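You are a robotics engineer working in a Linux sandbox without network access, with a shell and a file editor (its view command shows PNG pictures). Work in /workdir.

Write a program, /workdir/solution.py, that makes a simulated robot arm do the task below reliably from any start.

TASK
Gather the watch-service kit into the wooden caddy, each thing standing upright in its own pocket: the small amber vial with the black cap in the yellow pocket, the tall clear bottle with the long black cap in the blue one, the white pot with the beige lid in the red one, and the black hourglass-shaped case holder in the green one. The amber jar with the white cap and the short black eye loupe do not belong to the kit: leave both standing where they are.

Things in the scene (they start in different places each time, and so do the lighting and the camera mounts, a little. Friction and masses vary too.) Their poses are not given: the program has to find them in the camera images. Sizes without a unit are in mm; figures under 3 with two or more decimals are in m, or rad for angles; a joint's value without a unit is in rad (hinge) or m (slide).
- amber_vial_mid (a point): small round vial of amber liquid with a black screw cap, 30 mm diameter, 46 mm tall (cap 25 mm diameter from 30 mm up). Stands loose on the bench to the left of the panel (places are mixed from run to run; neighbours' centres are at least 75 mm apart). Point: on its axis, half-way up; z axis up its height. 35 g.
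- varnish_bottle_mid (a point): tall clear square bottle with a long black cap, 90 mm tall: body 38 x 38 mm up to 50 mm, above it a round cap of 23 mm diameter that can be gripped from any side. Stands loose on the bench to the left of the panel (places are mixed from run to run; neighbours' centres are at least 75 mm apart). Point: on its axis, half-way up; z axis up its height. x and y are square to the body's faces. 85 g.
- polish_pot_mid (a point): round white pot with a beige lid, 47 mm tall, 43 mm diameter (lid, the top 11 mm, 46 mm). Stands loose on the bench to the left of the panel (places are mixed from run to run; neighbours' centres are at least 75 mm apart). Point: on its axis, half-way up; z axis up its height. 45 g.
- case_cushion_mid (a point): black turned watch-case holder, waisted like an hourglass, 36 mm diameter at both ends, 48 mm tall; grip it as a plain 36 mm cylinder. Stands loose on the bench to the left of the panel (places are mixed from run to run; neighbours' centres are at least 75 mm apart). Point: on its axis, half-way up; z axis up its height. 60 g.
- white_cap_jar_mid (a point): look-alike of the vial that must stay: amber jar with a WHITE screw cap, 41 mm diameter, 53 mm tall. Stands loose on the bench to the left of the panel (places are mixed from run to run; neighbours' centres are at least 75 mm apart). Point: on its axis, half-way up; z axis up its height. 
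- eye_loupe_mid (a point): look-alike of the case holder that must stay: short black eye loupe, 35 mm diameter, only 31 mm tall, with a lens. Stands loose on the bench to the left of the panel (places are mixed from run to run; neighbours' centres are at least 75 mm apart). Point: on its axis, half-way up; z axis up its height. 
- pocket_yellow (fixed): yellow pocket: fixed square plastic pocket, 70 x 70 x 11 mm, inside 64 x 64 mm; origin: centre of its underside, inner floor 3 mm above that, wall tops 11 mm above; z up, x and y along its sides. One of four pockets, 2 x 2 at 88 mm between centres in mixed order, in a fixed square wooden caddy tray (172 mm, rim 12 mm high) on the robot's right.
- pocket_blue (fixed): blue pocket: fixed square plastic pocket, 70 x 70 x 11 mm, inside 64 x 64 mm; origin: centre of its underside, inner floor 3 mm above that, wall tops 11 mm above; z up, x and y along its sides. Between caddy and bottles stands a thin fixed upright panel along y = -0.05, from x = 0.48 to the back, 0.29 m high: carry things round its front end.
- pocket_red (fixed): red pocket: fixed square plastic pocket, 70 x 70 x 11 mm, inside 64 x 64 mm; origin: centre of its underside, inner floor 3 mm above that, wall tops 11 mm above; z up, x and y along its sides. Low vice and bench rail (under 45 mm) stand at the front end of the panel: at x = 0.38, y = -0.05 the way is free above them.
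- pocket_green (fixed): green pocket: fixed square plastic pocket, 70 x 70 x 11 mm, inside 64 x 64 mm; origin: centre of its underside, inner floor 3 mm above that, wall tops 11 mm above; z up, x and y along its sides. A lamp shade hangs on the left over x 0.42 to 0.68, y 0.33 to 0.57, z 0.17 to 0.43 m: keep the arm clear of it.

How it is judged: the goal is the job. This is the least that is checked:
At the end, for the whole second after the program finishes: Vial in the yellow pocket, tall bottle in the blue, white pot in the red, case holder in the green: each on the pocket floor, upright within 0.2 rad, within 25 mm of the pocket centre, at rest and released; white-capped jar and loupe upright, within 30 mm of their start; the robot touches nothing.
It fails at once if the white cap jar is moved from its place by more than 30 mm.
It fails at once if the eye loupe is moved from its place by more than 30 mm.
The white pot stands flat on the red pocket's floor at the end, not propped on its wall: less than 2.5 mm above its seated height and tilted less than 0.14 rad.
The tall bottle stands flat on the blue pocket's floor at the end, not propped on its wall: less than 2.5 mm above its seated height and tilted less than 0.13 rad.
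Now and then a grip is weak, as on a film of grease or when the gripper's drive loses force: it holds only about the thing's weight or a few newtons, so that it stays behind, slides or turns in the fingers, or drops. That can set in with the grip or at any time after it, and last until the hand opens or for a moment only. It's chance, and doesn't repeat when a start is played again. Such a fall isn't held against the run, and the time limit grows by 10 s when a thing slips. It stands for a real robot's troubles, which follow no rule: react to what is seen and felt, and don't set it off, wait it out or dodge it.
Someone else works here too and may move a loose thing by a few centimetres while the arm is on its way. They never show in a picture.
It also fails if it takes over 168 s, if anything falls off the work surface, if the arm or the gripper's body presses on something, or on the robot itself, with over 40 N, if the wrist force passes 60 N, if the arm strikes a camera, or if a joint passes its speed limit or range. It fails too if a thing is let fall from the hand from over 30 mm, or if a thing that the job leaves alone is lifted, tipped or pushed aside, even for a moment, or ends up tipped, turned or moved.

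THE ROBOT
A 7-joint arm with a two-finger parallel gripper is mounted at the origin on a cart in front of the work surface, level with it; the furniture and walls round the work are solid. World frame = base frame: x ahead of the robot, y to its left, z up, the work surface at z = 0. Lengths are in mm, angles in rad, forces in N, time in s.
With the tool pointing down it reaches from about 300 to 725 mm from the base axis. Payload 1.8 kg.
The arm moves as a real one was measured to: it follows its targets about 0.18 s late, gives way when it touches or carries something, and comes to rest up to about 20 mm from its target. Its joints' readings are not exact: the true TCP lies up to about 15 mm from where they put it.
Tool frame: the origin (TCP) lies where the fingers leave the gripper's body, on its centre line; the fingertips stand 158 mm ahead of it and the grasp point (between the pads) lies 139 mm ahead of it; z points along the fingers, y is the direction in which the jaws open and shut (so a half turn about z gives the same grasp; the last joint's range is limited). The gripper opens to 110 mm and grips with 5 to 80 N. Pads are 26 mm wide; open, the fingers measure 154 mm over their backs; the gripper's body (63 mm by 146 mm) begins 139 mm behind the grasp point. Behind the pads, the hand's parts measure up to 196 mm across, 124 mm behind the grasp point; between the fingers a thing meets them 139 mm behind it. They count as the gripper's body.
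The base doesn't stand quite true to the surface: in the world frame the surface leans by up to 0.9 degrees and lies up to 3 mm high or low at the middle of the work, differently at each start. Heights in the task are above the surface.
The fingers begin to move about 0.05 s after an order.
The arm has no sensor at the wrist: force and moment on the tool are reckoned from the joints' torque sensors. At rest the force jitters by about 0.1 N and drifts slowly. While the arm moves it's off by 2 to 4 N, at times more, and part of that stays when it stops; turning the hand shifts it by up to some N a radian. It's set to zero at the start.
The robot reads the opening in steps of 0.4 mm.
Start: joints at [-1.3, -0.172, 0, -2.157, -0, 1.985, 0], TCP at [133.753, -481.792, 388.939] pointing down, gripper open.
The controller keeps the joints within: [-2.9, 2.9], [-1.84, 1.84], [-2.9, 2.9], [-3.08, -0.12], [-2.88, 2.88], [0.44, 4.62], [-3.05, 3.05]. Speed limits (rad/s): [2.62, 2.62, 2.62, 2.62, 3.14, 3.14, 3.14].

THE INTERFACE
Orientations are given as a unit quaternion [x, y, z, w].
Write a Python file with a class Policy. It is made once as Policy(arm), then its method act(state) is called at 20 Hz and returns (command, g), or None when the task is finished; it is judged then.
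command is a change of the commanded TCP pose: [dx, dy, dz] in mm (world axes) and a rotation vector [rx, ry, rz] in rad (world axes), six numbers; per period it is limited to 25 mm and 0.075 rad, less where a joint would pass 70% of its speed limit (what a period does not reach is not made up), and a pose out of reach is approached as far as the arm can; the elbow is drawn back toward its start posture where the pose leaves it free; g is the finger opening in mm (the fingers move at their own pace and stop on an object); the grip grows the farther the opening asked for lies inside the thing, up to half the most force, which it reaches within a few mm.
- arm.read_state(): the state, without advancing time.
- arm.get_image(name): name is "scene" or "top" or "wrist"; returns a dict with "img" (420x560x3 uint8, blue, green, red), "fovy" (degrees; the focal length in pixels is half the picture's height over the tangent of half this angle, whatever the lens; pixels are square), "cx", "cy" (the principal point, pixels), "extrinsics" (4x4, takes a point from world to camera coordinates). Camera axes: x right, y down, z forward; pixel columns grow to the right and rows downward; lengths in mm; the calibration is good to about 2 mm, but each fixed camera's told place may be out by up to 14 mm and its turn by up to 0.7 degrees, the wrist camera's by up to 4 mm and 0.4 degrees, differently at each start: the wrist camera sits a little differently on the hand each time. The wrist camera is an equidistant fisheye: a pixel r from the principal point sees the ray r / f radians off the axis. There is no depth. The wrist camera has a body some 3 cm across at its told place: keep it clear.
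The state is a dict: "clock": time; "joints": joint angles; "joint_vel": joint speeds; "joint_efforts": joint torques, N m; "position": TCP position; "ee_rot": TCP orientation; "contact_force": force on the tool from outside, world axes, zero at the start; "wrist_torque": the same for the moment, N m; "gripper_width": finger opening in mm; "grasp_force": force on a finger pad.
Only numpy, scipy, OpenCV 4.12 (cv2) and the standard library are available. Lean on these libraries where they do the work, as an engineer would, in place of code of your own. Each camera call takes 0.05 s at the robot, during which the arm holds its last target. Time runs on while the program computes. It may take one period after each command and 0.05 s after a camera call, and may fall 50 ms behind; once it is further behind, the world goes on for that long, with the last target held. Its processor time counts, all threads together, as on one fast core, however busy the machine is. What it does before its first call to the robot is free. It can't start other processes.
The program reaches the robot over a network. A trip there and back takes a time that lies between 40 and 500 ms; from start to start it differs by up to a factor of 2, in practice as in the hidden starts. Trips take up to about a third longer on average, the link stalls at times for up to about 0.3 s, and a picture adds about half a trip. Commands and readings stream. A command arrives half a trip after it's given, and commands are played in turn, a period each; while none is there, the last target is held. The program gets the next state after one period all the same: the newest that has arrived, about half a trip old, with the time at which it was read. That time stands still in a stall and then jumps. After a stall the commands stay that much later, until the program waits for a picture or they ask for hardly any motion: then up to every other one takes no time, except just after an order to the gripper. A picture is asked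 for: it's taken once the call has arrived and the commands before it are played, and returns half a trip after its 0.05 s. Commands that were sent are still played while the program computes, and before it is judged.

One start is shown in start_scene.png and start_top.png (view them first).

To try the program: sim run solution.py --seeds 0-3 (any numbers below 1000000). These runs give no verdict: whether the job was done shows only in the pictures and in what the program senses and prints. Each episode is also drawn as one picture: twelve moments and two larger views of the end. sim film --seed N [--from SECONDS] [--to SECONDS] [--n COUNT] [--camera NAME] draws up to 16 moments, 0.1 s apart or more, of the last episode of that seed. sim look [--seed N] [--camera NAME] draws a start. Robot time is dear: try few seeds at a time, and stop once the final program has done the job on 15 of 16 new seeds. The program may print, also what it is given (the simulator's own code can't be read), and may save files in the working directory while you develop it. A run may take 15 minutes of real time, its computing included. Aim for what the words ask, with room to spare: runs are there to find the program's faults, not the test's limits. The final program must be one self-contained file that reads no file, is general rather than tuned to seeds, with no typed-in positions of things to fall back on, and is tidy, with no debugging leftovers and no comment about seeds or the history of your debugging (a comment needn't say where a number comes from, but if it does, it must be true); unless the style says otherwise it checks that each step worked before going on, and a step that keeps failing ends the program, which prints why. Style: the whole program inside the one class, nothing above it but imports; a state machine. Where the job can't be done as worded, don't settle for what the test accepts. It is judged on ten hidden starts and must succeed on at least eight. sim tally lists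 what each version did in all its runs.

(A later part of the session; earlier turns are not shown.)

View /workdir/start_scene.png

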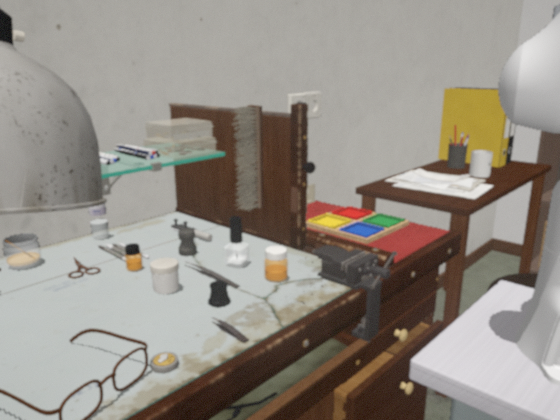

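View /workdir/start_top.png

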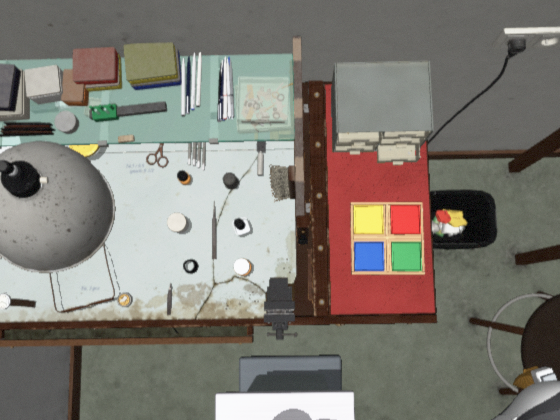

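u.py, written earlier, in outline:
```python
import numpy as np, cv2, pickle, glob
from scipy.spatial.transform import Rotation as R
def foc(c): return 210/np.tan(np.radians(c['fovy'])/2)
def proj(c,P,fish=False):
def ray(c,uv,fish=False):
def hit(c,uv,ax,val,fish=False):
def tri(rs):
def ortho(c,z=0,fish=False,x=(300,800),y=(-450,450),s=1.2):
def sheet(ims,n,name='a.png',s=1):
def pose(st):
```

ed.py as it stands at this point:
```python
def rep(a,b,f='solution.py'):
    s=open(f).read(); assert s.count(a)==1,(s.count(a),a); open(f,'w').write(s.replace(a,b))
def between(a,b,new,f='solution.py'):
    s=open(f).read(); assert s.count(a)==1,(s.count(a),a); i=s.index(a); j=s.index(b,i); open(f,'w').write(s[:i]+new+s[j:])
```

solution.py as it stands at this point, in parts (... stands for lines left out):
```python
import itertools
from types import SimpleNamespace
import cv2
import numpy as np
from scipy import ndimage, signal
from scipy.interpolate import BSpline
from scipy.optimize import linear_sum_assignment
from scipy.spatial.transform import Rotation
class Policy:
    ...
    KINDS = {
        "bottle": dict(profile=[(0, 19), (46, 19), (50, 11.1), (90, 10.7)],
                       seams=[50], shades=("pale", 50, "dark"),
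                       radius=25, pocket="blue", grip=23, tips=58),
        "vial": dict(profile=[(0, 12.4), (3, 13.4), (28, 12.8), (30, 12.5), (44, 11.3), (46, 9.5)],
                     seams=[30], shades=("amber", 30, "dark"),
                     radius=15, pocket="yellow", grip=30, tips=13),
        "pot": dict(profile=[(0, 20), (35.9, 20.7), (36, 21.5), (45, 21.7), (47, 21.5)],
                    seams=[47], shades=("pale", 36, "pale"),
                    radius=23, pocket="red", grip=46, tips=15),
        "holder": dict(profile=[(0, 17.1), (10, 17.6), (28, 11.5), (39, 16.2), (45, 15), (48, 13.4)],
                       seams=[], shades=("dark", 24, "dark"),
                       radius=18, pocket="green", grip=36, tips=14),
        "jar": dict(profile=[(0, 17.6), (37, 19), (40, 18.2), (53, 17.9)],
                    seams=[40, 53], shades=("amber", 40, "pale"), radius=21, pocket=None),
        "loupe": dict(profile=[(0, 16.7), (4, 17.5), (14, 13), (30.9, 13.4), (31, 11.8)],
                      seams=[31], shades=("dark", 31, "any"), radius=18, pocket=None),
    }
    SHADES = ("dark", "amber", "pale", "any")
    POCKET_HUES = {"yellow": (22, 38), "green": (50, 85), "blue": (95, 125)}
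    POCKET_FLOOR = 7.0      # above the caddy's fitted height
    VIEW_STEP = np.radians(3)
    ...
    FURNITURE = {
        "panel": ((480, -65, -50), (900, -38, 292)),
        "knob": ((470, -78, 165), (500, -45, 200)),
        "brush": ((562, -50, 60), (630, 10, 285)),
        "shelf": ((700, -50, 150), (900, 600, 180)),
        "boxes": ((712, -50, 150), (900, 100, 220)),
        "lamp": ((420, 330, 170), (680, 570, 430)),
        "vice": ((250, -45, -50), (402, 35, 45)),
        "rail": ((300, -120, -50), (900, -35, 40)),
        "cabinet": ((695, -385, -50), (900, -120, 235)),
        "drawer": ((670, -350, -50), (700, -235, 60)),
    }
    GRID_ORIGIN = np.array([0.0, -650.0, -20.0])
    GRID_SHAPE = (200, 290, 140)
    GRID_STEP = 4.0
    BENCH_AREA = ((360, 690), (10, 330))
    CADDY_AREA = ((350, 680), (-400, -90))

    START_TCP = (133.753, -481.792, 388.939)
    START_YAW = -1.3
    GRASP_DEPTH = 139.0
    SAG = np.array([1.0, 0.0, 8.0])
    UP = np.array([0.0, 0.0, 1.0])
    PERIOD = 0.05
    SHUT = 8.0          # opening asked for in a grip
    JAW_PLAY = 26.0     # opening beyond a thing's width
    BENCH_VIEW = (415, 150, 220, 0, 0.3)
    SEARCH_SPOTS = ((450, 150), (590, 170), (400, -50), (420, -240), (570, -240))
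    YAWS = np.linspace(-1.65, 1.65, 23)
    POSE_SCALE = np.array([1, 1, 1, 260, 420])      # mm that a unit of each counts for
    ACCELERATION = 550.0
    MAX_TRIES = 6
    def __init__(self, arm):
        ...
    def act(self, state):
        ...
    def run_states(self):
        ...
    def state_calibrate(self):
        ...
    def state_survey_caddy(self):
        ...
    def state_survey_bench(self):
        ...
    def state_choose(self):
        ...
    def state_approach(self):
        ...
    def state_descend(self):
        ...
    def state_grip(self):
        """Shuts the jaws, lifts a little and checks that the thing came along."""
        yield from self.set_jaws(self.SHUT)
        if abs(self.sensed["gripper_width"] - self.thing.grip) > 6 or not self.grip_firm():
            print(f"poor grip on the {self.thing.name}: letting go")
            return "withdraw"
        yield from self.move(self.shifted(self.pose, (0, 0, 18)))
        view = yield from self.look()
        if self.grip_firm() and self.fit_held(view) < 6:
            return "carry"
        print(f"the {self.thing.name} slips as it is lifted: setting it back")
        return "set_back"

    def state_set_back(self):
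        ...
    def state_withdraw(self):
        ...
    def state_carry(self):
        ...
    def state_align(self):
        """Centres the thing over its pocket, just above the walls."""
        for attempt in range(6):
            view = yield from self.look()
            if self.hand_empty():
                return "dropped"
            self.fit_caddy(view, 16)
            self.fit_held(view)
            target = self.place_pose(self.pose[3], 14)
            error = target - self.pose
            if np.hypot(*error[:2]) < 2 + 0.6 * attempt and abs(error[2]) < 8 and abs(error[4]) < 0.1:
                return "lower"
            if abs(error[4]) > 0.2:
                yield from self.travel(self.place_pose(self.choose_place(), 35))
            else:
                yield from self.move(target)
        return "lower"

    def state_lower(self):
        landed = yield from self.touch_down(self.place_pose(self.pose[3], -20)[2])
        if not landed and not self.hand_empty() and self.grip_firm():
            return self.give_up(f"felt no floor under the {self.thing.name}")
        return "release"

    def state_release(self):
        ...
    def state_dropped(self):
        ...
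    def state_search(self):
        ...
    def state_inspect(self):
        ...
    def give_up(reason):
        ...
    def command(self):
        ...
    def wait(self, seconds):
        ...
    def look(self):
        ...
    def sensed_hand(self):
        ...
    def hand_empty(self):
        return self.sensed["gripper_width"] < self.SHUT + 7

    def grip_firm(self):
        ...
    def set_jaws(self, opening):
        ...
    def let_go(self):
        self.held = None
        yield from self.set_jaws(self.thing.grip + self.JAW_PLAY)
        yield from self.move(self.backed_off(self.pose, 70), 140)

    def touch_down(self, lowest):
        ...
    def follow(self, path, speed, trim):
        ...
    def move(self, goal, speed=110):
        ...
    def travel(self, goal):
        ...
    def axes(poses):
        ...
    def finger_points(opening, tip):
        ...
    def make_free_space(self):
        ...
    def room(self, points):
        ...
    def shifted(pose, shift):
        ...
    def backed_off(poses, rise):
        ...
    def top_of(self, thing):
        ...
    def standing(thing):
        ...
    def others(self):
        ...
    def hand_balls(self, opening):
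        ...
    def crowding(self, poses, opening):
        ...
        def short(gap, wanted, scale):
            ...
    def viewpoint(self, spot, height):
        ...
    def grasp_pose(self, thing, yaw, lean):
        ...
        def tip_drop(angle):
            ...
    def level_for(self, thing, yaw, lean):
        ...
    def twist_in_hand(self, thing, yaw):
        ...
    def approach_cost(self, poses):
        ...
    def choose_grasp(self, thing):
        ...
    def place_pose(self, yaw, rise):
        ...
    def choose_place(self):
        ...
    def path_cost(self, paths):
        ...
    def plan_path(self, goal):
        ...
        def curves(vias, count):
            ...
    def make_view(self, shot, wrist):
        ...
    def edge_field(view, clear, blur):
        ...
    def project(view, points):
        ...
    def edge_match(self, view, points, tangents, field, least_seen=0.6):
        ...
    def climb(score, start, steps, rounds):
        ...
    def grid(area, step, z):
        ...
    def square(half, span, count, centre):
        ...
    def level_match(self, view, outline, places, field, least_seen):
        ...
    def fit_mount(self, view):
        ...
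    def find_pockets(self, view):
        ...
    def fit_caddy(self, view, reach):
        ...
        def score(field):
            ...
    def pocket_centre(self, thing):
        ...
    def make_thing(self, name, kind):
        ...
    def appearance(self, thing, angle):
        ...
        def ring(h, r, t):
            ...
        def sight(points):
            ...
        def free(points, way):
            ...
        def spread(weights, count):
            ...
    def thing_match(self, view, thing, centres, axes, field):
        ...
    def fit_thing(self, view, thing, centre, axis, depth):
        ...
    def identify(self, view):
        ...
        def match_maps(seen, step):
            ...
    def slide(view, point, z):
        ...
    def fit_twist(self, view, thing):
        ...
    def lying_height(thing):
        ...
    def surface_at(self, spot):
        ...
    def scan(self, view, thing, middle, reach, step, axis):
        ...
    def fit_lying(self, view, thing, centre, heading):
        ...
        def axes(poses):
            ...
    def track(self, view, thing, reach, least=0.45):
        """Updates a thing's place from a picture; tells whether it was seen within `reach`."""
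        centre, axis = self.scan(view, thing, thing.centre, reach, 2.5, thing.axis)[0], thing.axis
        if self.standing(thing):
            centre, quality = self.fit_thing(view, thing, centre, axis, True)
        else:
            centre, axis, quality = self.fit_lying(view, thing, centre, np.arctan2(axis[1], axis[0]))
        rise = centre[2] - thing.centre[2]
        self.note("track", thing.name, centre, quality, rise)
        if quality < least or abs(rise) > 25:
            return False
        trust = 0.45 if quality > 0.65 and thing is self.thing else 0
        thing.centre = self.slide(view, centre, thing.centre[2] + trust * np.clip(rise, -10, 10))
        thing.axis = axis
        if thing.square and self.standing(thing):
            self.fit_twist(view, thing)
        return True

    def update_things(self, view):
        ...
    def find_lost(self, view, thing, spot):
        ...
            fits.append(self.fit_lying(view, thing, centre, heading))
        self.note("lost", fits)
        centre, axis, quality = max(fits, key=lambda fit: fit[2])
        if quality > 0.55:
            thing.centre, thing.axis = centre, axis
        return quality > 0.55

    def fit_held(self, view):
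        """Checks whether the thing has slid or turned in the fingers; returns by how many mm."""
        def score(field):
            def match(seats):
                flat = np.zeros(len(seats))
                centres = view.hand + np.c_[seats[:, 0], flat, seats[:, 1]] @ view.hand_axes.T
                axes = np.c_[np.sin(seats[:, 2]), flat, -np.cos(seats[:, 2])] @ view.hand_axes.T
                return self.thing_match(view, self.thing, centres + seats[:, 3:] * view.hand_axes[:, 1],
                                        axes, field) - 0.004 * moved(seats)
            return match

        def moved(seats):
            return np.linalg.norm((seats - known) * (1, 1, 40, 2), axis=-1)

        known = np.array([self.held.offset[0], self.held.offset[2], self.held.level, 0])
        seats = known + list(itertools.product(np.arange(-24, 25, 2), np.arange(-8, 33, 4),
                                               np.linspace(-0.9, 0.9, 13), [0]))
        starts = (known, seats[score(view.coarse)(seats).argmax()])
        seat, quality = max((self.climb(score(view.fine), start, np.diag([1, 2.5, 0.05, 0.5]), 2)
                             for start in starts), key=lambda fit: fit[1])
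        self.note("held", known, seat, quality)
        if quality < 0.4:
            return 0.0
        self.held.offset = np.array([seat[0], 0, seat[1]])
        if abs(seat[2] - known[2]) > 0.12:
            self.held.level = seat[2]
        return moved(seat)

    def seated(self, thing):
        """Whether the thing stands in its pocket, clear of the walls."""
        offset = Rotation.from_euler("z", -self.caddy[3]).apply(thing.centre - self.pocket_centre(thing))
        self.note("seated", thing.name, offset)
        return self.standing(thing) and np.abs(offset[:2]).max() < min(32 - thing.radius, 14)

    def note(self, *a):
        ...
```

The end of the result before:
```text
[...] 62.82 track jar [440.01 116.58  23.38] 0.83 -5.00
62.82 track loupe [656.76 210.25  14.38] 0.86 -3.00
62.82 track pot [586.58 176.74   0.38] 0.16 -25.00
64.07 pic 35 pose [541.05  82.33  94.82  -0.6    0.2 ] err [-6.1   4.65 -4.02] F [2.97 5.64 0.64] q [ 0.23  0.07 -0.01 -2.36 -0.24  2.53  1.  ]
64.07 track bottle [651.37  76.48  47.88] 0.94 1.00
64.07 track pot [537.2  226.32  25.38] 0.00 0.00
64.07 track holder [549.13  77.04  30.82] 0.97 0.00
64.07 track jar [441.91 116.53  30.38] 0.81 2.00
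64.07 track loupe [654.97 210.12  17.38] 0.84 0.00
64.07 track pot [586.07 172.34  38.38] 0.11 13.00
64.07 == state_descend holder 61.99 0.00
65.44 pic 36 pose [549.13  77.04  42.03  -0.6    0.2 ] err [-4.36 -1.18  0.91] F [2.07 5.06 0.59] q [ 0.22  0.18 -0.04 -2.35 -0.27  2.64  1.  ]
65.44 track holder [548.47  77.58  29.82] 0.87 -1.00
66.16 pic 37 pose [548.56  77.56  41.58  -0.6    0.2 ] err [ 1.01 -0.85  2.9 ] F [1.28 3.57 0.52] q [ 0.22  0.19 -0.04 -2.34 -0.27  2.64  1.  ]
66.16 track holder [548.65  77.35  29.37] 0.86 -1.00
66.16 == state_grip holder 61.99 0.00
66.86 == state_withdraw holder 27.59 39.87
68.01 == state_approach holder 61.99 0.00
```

```bash
cd /workdir; cat >> u.py <<'E'
def load(tag=None):
    f=open(sorted(glob.glob('d/r_*%s.pkl'%(tag or '')))[-1],'rb');rec=[];log=[]
    try:
        while 1:
            d=pickle.load(f);log+=d['log']
            if 'shot' in d: rec.append(d)
    except EOFError: return rec,log
E
python3 -c "
from u import *
rec,log=load()
sheet([rec[i]['shot']['img'][170:330,220:390] for i in (6,7,8,9,10,11,14,15,17,18,21,22)],4,s=2.4)
for l in log:
  if 11.5<l[0]<13 or 32.1<l[0]<33.3 or 45.3<l[0]<46.3: print(round(l[0],2),l[1],l[3].round(1),l[4].round(1),round(l[5],1),round(l[6],1),round(l[7]))
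print([round(l[5],1) for l in log if 13<l[0]<17][::4])
"
```

View /workdir/a.png

```text
11.69 grip [444.9 212.9  41.3] [3.2 5.5 0.5] 55.9 0.0 48
11.73 grip [444.9 212.9  41.3] [3.3 5.6 0.3] 55.9 0.0 44
11.79 grip [444.9 212.9  41.3] [3.1 5.6 0.2] 54.4 0.0 40
11.84 grip [444.9 212.9  41.3] [3.1 5.3 0.3] 51.4 0.0 36
11.89 grip [445.  212.8  41.3] [3.4 5.5 0.1] 47.6 0.0 32
11.93 grip [445.  212.8  41.3] [3.3 5.3 0.3] 44.2 0.0 28
11.98 grip [445.1 212.7  41.3] [3.3 5.3 0.2] 40.4 0.0 24
12.04 grip [445.1 212.6  41.3] [3.4 5.1 0.3] 35.5 0.0 20
12.09 grip [445.1 212.6  41.3] [3.3 5.1 0.6] 31.8 0.0 16
12.13 grip [445.2 212.5  41.3] [3.2 5.3 0.3] 28.4 0.7 12
12.19 grip [445.2 212.5  41.2] [3.2 5.2 0.6] 24.9 40.0 8
12.24 grip [445.2 212.5  41.2] [3.1 5.3 0.9] 24.9 40.0 8
12.29 grip [445.3 212.5  41.2] [3.  5.3 1.2] 24.9 40.0 8
12.34 grip [445.3 212.5  41.2] [3.1 5.1 1.2] 24.9 40.0 8
12.38 grip [445.3 212.5  41.2] [3.  5.1 1.2] 24.9 40.0 8
12.44 grip [445.4 212.5  41.2] [2.8 5.1 1.7] 24.9 40.0 8
12.49 grip [445.4 212.5  41.2] [2.9 5.3 1.9] 24.9 40.0 8
12.54 grip [445.4 212.6  41.3] [2.9 5.2 0.9] 24.9 40.0 8
12.59 grip [445.5 212.6  41.5] [2.8 5.7 0.6] 24.9 40.0 8
12.64 grip [445.9 212.7  42.1] [2.2 6.3 0.6] 24.9 40.0 8
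12.69 grip [446.7 212.9  43.5] [1.8 6.4 0.3] 24.9 40.0 8
12.74 grip [447.8 213.3  45.4] [1.4 6.4 0.9] 24.9 40.0 8
12.79 grip [449.  213.7  47.6] [ 0.6  6.1 -0.4] 24.9 40.0 8
12.83 grip [450.  214.1  49.5] [ 3.   5.9 -0. ] 24.9 40.0 8
12.88 grip [451.1 214.5  51.5] [ 2.2  6.8 -0.2] 24.9 40.0 8
12.94 grip [452.  214.8  53.2] [ 2.4  7.  -0.1] 24.9 40.0 8
12.98 carry [452.8 215.1  54.8] [ 3.   5.8 -0.1] 24.9 40.0 8
32.24 grip [548.2  77.3  42.8] [1.  4.  0.7] 62.0 0.0 54
32.28 grip [548.2  77.3  42.8] [0.9 4.  0.7] 62.0 0.0 50
32.33 grip [548.3  77.4  42.9] [0.8 4.1 0.8] 60.9 0.0 46
32.39 grip [548.3  77.3  42.8] [0.8 4.3 0.7] 57.1 0.0 42
32.44 grip [548.4  77.1  42.8] [0.8 4.4 1.5] 53.7 0.0 38
32.49 grip [548.5  76.8  42.7] [0.4 4.6 1.1] 49.5 0.0 34
32.54 grip [548.7  76.5  42.7] [0.  4.1 1.2] 45.7 0.0 30
32.58 grip [548.8  76.3  42.6] [-0.   4.2  0.9] 42.3 0.0 26
32.64 grip [548.9  76.   42.5] [0.4 4.  1.1] 37.8 0.0 22
32.69 grip [549.1  75.9  42.4] [0.2 4.2 1.5] 33.6 0.2 18
32.74 grip [549.3  75.8  42.4] [-0.7  3.8  2.8] 30.2 40.3 14
32.79 grip [549.5  75.7  42.4] [-0.3  4.3  1.6] 29.9 39.9 10
32.84 grip [549.6  75.7  42.4] [-0.4  4.3  2.2] 29.9 39.9 8
32.88 withdraw [549.7  75.7  42.4] [-0.2  4.   2.1] 29.9 39.9 35
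32.93 withdraw [549.8  75.7  42.4] [-0.3  4.1  2.3] 29.9 39.9 40
32.99 withdraw [549.9  75.7  42.4] [-0.3  3.9  2.7] 29.9 39.9 45
33.03 withdraw [550.1  75.8  42.4] [-0.2  3.8  2. ] 31.4 9.3 50
33.08 withdraw [550.1  75.8  42.4] [-0.3  3.9  1.7] 34.8 0.0 55
33.14 withdraw [550.1  75.8  42.3] [-0.3  3.7  1.2] 40.4 0.0 60
33.19 withdraw [550.2  75.7  42.2] [-0.4  3.8  1.8] 45.0 0.0 62
33.24 withdraw [550.2  75.7  42.1] [-0.5  3.9  1.7] 50.3 0.0 62
33.28 withdraw [550.2  75.7  42.1] [-0.2  3.8  1.9] 54.1 0.0 62
45.4 grip [546.8  77.8  43.7] [3.  4.6 1.1] 62.0 0.0 54
45.45 grip [546.8  77.8  43.8] [2.9 4.5 1.1] 62.0 0.0 50
45.5 grip [546.8  77.8  43.8] [2.8 4.5 1. ] 60.5 0.0 46
45.55 grip [546.8  77.8  43.8] [2.8 4.6 1. ] 57.1 0.0 42
45.6 grip [546.8  77.8  43.8] [2.8 4.5 1. ] 53.7 0.0 38
45.65 grip [546.8  77.8  43.8] [2.7 4.5 1. ] 49.5 0.0 34
45.7 grip [546.9  77.8  43.8] [2.8 4.3 1. ] 45.7 0.0 30
45.75 grip [546.9  77.7  43.8] [2.8 4.2 1. ] 41.6 0.0 26
45.8 grip [546.9  77.7  43.8] [2.9 4.2 0.8] 37.8 0.0 22
45.84 grip [546.9  77.7  43.8] [2.8 4.2 1.1] 34.4 0.1 18
45.9 grip [546.9  77.6  43.8] [2.1 4.3 0.2] 29.9 16.1 14
45.95 grip [546.9  77.5  43.8] [2.2 4.5 0.5] 27.6 39.9 10
46.0 grip [547.   77.4  43.8] [2.  4.5 0.3] 27.6 39.8 8
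46.05 withdraw [547.   77.3  43.8] [1.8 4.5 0.2] 27.6 39.8 33
46.1 withdraw [547.   77.3  43.8] [ 1.6  4.8 -0.1] 27.6 39.8 38
46.15 withdraw [547.   77.2  43.8] [ 1.7  4.6 -0. ] 27.6 39.8 43
46.19 withdraw [547.   77.1  43.8] [ 1.5  4.3 -0.2] 29.1 16.9 48
46.25 withdraw [547.   77.1  43.8] [1.5 4.4 0.6] 33.6 0.1 53
[24.9, 24.9, 24.9, 24.9, 24.9, 24.9, 24.9, 24.9, 24.9, 24.9, 24.9, 24.9, 24.9, 24.9, 24.9, 24.9, 24.9, 24.9]
```

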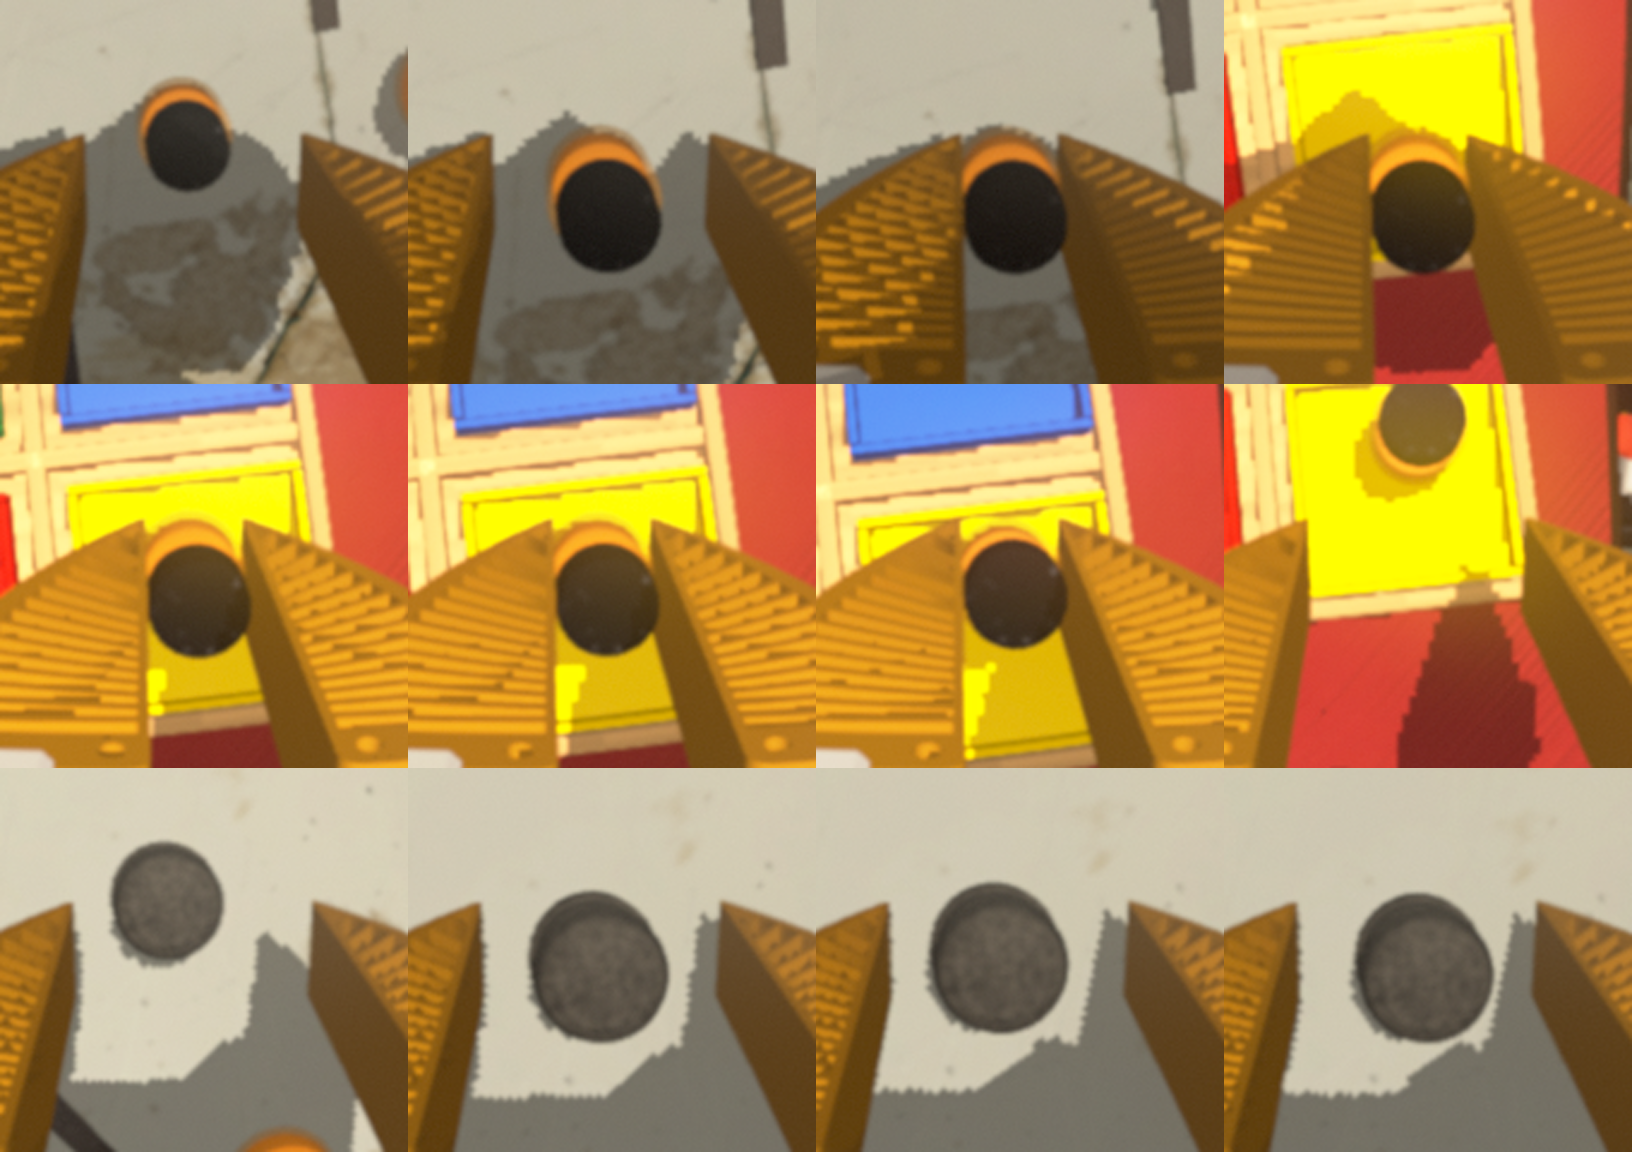

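```bash
cd /workdir; python3 - <<'E'
from ed import *
rep("SHUT = 8.0 ","SHUT = 2.0 ")
rep('''< self.SHUT + 7''','''< self.SHUT + 6''')
rep('''abs(self.sensed["gripper_width"] - self.thing.grip) > 6 or not''','''not -4 < self.thing.grip - self.sensed["gripper_width"] < 14 or not''')
between("    def fit_held(self","    def seated(",'''    def fit_held(self, view):
        """Checks whether the thing has slid or turned in the fingers; returns by how many mm."""
        def best(seats):
            flat = np.zeros(len(seats))
            centres = view.hand + np.c_[seats[:, 0], flat, seats[:, 1]] @ view.hand_axes.T
            axes = np.c_[np.sin(seats[:, 2]), flat, -np.cos(seats[:, 2])] @ view.hand_axes.T
            moved = np.linalg.norm((seats - known) * (1, 1, 30), axis=1)
            match = self.thing_match(view, self.thing, centres, axes, view.fine)
            k = (match - 0.02 * np.minimum(moved, 6)).argmax()
            return seats[k], match[k], moved[k]

        known = np.array([self.held.offset[0], self.held.offset[2], self.held.level])
        down = -view.hand_axes[2, [0, 2]]
        slid = best(known + [(aside + slide * down[0], slide * down[1], 0)
                             for aside in np.arange(-3, 3.1, 0.5) for slide in range(-4, 31, 2)])
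        self.note("held", known, slid)
        if slid[1] < 0.45:
            slid = best(known + list(itertools.product(range(-24, 25), range(-6, 31, 3),
                                                       np.linspace(-1, 1, 21))))
            self.note("turned", slid)
            if slid[1] < 0.7:
                return 0.0
        seat, _, moved = slid
        self.held.offset, self.held.level = np.array([seat[0], 0, seat[1]]), seat[2]
        return moved

''')
between("        for attempt in range(6):\n            view","    def state_lower",'''        rise, free = 15, None
        for attempt in range(6):
            view = yield from self.look()
            if self.hand_empty():
                return "dropped"
            self.fit_caddy(view, 16)
            self.fit_held(view)
            if free is None:
                free = self.sensed["contact_force"][2]
            elif self.sensed["contact_force"][2] - free > 4:     # it hangs lower than it looks
                rise, self.trim = rise + 12, self.SAG
            target = self.place_pose(self.pose[3], rise)
            error = target - self.pose
            if abs(error[4]) > 0.2:
                yield from self.travel(self.place_pose(self.choose_place(), 35))
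            elif np.hypot(*error[:2]) > 2 + 0.6 * attempt or abs(error[2]) > 8:
                yield from self.move(target)
            else:
                break
        return "lower"

''')
rep("yield from self.move(self.backed_off(self.pose, 70), 140)","yield from self.follow(np.linspace(self.pose, self.backed_off(self.pose, 70), 30), 140, self.SAG)")
rep("trust = 0.45 if quality > 0.65 and thing is self.thing else 0","trust = min(0.6, (200 / np.linalg.norm(view.eye - centre)) ** 3) if quality > 0.65 else 0")
E
cat solution.py devtail.py > dev.py; sim run dev.py --seeds 1-3; for f in $(ls -t d/r_*.txt | head -3); do echo $f; grep -A9 ident $f; grep -E "held|turned|touch|seated|state_carry|lost" $f; done
```

```text
seed 1: ran (96.07 s, 5.03 s of it while the program computed)
  peaks (forces smoothed over 0.04 s; joint_speed as a share of its limit): {'wrist_N': 4.53, 'joint_speed': 0.71}
  printed:
    /workdir/d/r_1799217454_1361
    done: all four things stand in their pockets
    cali surv surv |7 appr desc grip carr alig lowe rele |22 appr desc grip carr alig lowe rele |38 appr desc grip carr alig lowe rele |55 appr desc grip carr alig lowe rele appr desc grip carr alig lowe rele |91 insp
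seed 2: ran (54.06 s, 2.68 s of it while the program computed)
  peaks (forces smoothed over 0.04 s; joint_speed as a share of its limit): {'wrist_N': 32.95, 'joint_speed': 0.72}; upsets: ['amber_vial was moved 19 mm at 5.6 s']
  printed:
    /workdir/d/r_1799217454_1363
    unexpected contact: backing off
    giving up: the arm met something on the way to the caddy
    cali surv surv |7 appr desc grip carr alig lowe rele |22 appr desc grip carr alig lowe rele |40 appr desc grip carr
seed 3: ran (40.2 s, 2.14 s of it while the program computed)
  peaks (forces smoothed over 0.04 s; joint_speed as a share of its limit): {'wrist_N': 1.36, 'joint_speed': 0.29}; upsets: ['amber_vial was moved 25 mm at 8.2 s']
  printed:
    /workdir/d/r_1799217454_1365
    giving up: the pot is not in its pocket after 6 tries
    cali surv surv |7 appr desc with appr desc with appr desc with appr desc with appr desc with appr desc with appr
seed 1 drawn, picture: /workdir/pics/film_7_1.png
seed 2 drawn, picture: /workdir/pics/film_7_2.png
seed 3 drawn, picture: /workdir/pics/film_7_3.png
3 run
d/r_1799217454_1361.txt
6.66 ident True 2.38 [array([-2.12,  1.5 , -1.75]), array([-2.25,  1.62, -1.12]), array([-2.19,  2.44, -3.69])] [('bottle', array([652.88,  75.83,  47.38])), ('vial', array([443.45, 211.81,  25.38])), ('pot', array([551.55, 238.98,  25.88])), ('holder', array([549.31,  77.54,  26.38])), ('jar', array([442.67, 115.91,  28.88])), ('loupe', array([657.45, 209.82,  17.88]))] 
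 [[0.14 0.   3.76 0.   1.44 0.89]
 [0.12 0.11 2.61 0.   3.58 1.48]
 [2.96 3.28 0.99 1.56 0.67 0.51]
 [1.66 1.03 1.   3.25 0.35 1.93]
 [2.95 0.74 1.17 0.7  0.57 0.61]
 [0.5  0.53 0.37 0.92 0.32 2.85]
 [0.56 0.35 1.75 0.34 1.54 0.95]
 [0.13 0.   1.75 0.02 1.   0.84]
 [0.08 0.   1.59 0.   1.48 0.93]]
13.22 held [-2.54 10.43  0.08] (array([-3.04, 10.43,  0.08]), np.float32(0.65838146), np.float64(0.5))
13.22 == state_carry vial 24.95 39.99
17.07 held [-3.04 10.43  0.08] (array([-3.04, 10.43,  0.08]), np.float32(0.59269303), np.float64(0.0))
18.05 held [-3.04 10.43  0.08] (array([-3.04, 10.43,  0.08]), np.float32(0.6702412), np.float64(0.0))
18.82 held [-3.04 10.43  0.08] (array([-2.54, 10.43,  0.08]), np.float32(0.67787075), np.float64(0.5))
20.08 touch True vial [ 3.28 -0.09  6.91] [0.97 5.33 0.89]
21.76 seated vial [ 1.76  0.97 24.53]
29.12 held [-1.93 12.35  0.18] (array([-3.93, 12.35,  0.18]), np.float32(0.6956394), np.float64(2.0))
29.12 == state_carry holder 29.86 39.87
32.79 held [-3.93 12.35  0.18] (array([-4.76, 14.33,  0.18]), np.float32(0.721432), np.float64(2.140298020666138))
33.74 held [-4.76 14.33  0.18] (array([-4.76, 14.33,  0.18]), np.float32(0.76846015), np.float64(0.0))
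34.52 held [-4.76 14.33  0.18] (array([-4.76, 14.33,  0.18]), np.float32(0.73622286), np.float64(0.0))
36.34 touch True holder [ 2.82 -1.07 -2.61] [-0.42  7.51  2.76]
38.00 seated holder [ 2.57  1.58 25.74]
45.90 held [-2.75 14.22  0.28] (array([-4.25, 14.22,  0.28]), np.float32(0.94201684), np.float64(1.4999999999999996))
45.90 == state_carry pot 41.96 39.99
49.77 held [-4.25 14.22  0.28] (array([-3.23, 12.29,  0.28]), np.float32(0.88048166), np.float64(2.1835085785266486))
50.82 held [-3.23 12.29  0.28] (array([-3.23, 12.29,  0.28]), np.float32(0.8274351), np.float64(0.0))
51.59 held [-3.23 12.29  0.28] (array([-2.69, 10.36,  0.28]), np.float32(0.87537664), np.float64(1.999582603578674))
53.31 touch True pot [4.35 0.06 6.49] [-1.86  9.83  3.39]
54.98 seated pot [ 3.63 -0.59 25.53]
62.75 held [-22.25  33.05   0.58] (array([-22.75,  33.05,   0.58]), np.float32(0.9420326), np.float64(0.5))
62.75 == state_carry bottle 20.03 39.98
67.72 held [-22.75  33.05   0.58] (array([-22.75,  33.05,   0.58]), np.float32(0.92868584), np.float64(0.0))
68.81 held [-22.75  33.05   0.58] (array([-22.75,  33.05,   0.58]), np.float32(0.91147417), np.float64(0.0))
69.64 held [-22.75  33.05   0.58] (array([-22.75,  33.05,   0.58]), np.float32(0.8677931), np.float64(0.0))
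72.45 touch True bottle [-2.24  5.43 -0.99] [-2.16  7.36  1.77]
74.12 seated bottle [-31.75 -58.11  44.33]
82.87 held [ 0.45 29.67  0.08] (array([-0.35, 27.68,  0.08]), np.float32(0.8320073), np.float64(2.143031087014014))
82.87 == state_carry bottle 20.03 24.21
84.99 held [-0.35 27.68  0.08] (array([-0.35, 27.68,  0.08]), np.float32(0.834399), np.float64(0.0))
85.87 held [-0.35 27.68  0.08] (array([-0.35, 27.68,  0.08]), np.float32(0.82405114), np.float64(0.0))
86.67 held [-0.35 27.68  0.08] (array([-0.35, 27.68,  0.08]), np.float32(0.8513086), np.float64(0.0))
89.10 touch True bottle [ 1.57 -1.19 -8.85] [1.05 8.1  4.05]
90.72 seated bottle [-0.1  -2.43 44.8 ]
94.66 seated bottle [-0.19 -3.57 40.29]
94.66 seated vial [ 1.23  1.83 20.27]
94.66 seated pot [ 2.66 -1.15 23.09]
94.66 seated holder [ 2.47  1.75 24.81]
d/r_1799217454_1363.txt
6.71 ident True 0.08 [array([ 1.  ,  3.  , -1.25]), array([ 1.12,  2.75, -1.  ]), array([ 1.06,  3.25, -1.5 ])] [('bottle', array([665.15, 218.36,  45.08])), ('vial', array([469.41,  93.92,  23.08])), ('pot', array([666.64,  88.19,  23.58])), ('holder', array([443.71, 228.35,  24.08])), ('jar', array([554.19, 215.61,  26.58])), ('loupe', array([539.71, 110.22,  15.58]))] 
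 [[2.43 1.63 0.68 3.56 0.34 1.32]
 [0.01 0.1  1.97 0.08 3.3  1.07]
 [2.35 3.1  0.57 1.26 0.52 0.56]
 [2.72 0.66 0.91 0.62 0.44 0.88]
 [0.95 1.02 0.68 1.6  0.44 2.63]
 [0.16 0.07 2.61 0.19 0.97 0.76]
 [0.07 0.33 1.76 0.04 1.74 1.04]
 [0.04 0.   1.71 0.   1.52 0.92]
 [0.14 0.   1.33 0.   0.85 0.69]]
13.88 held [-0.41  9.07 -0.02] (array([-1.41,  9.07, -0.02]), np.float32(0.6277341), np.float64(1.0))
13.88 == state_carry vial 23.81 39.95
17.07 held [-1.41  9.07 -0.02] (array([-1.41,  9.07, -0.02]), np.float32(0.64481974), np.float64(0.0))
18.12 held [-1.41  9.07 -0.02] (array([-1.41,  9.07, -0.02]), np.float32(0.6472069), np.float64(0.0))
20.18 touch True vial [ 3.26 -0.32 -0.97] [-1.45  2.16  2.02]
22.27 seated vial [ 3.27 -0.96 19.79]
30.20 held [-1.06  9.99 -0.01] (array([-2.56,  9.99, -0.01]), np.float32(0.6492691), np.float64(1.5))
30.20 == state_carry holder 28.73 39.65
34.68 held [-2.56  9.99 -0.01] (array([-2.56,  9.99, -0.01]), np.float32(0.5845375), np.float64(0.0))
35.79 held [-2.56  9.99 -0.01] (array([-2.06,  9.99, -0.01]), np.float32(0.57466143), np.float64(0.5))
36.64 held [-2.06  9.99 -0.01] (array([-2.06,  9.99, -0.01]), np.float32(0.58449507), np.float64(0.0))
38.20 touch True holder [3.38 1.51 3.16] [-2.08  2.41  4.21]
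40.00 seated holder [ 2.41  0.99 23.36]
48.48 held [-8.89 11.36  0.57] (array([-9.89, 11.36,  0.57]), np.float32(0.78701544), np.float64(1.0))
48.48 == state_carry pot 40.45 39.99
d/r_1799217454_1365.txt
6.51 ident True -2.92 [array([ 0.5 ,  0.25, -3.12]), array([ 0.5 ,  0.38, -3.75]), array([ 0.62,  0.94, -5.44])] [('bottle', array([542.03, 226.79,  42.08])), ('vial', array([663.17, 236.8 ,  20.08])), ('pot', array([437.8 ,  86.34,  20.58])), ('holder', array([663.4 ,  80.32,  21.08])), ('jar', array([546.08,  75.56,  23.58])), ('loupe', array([442.85, 233.3 ,  12.58]))] 
 [[0.13 0.12 2.3  0.   3.55 1.18]
 [0.84 0.18 1.04 0.59 0.84 3.46]
 [0.85 0.93 0.45 3.22 0.29 2.22]
 [0.95 2.98 0.43 0.71 0.58 1.1 ]
 [2.93 1.14 1.18 1.   0.53 0.4 ]
 [0.87 0.45 2.44 0.86 1.25 1.01]
 [1.73 1.09 1.03 0.71 0.79 0.56]
 [0.69 0.41 1.36 0.48 0.5  0.9 ]
 [0.14 0.   1.18 0.02 0.8  0.92]]
```

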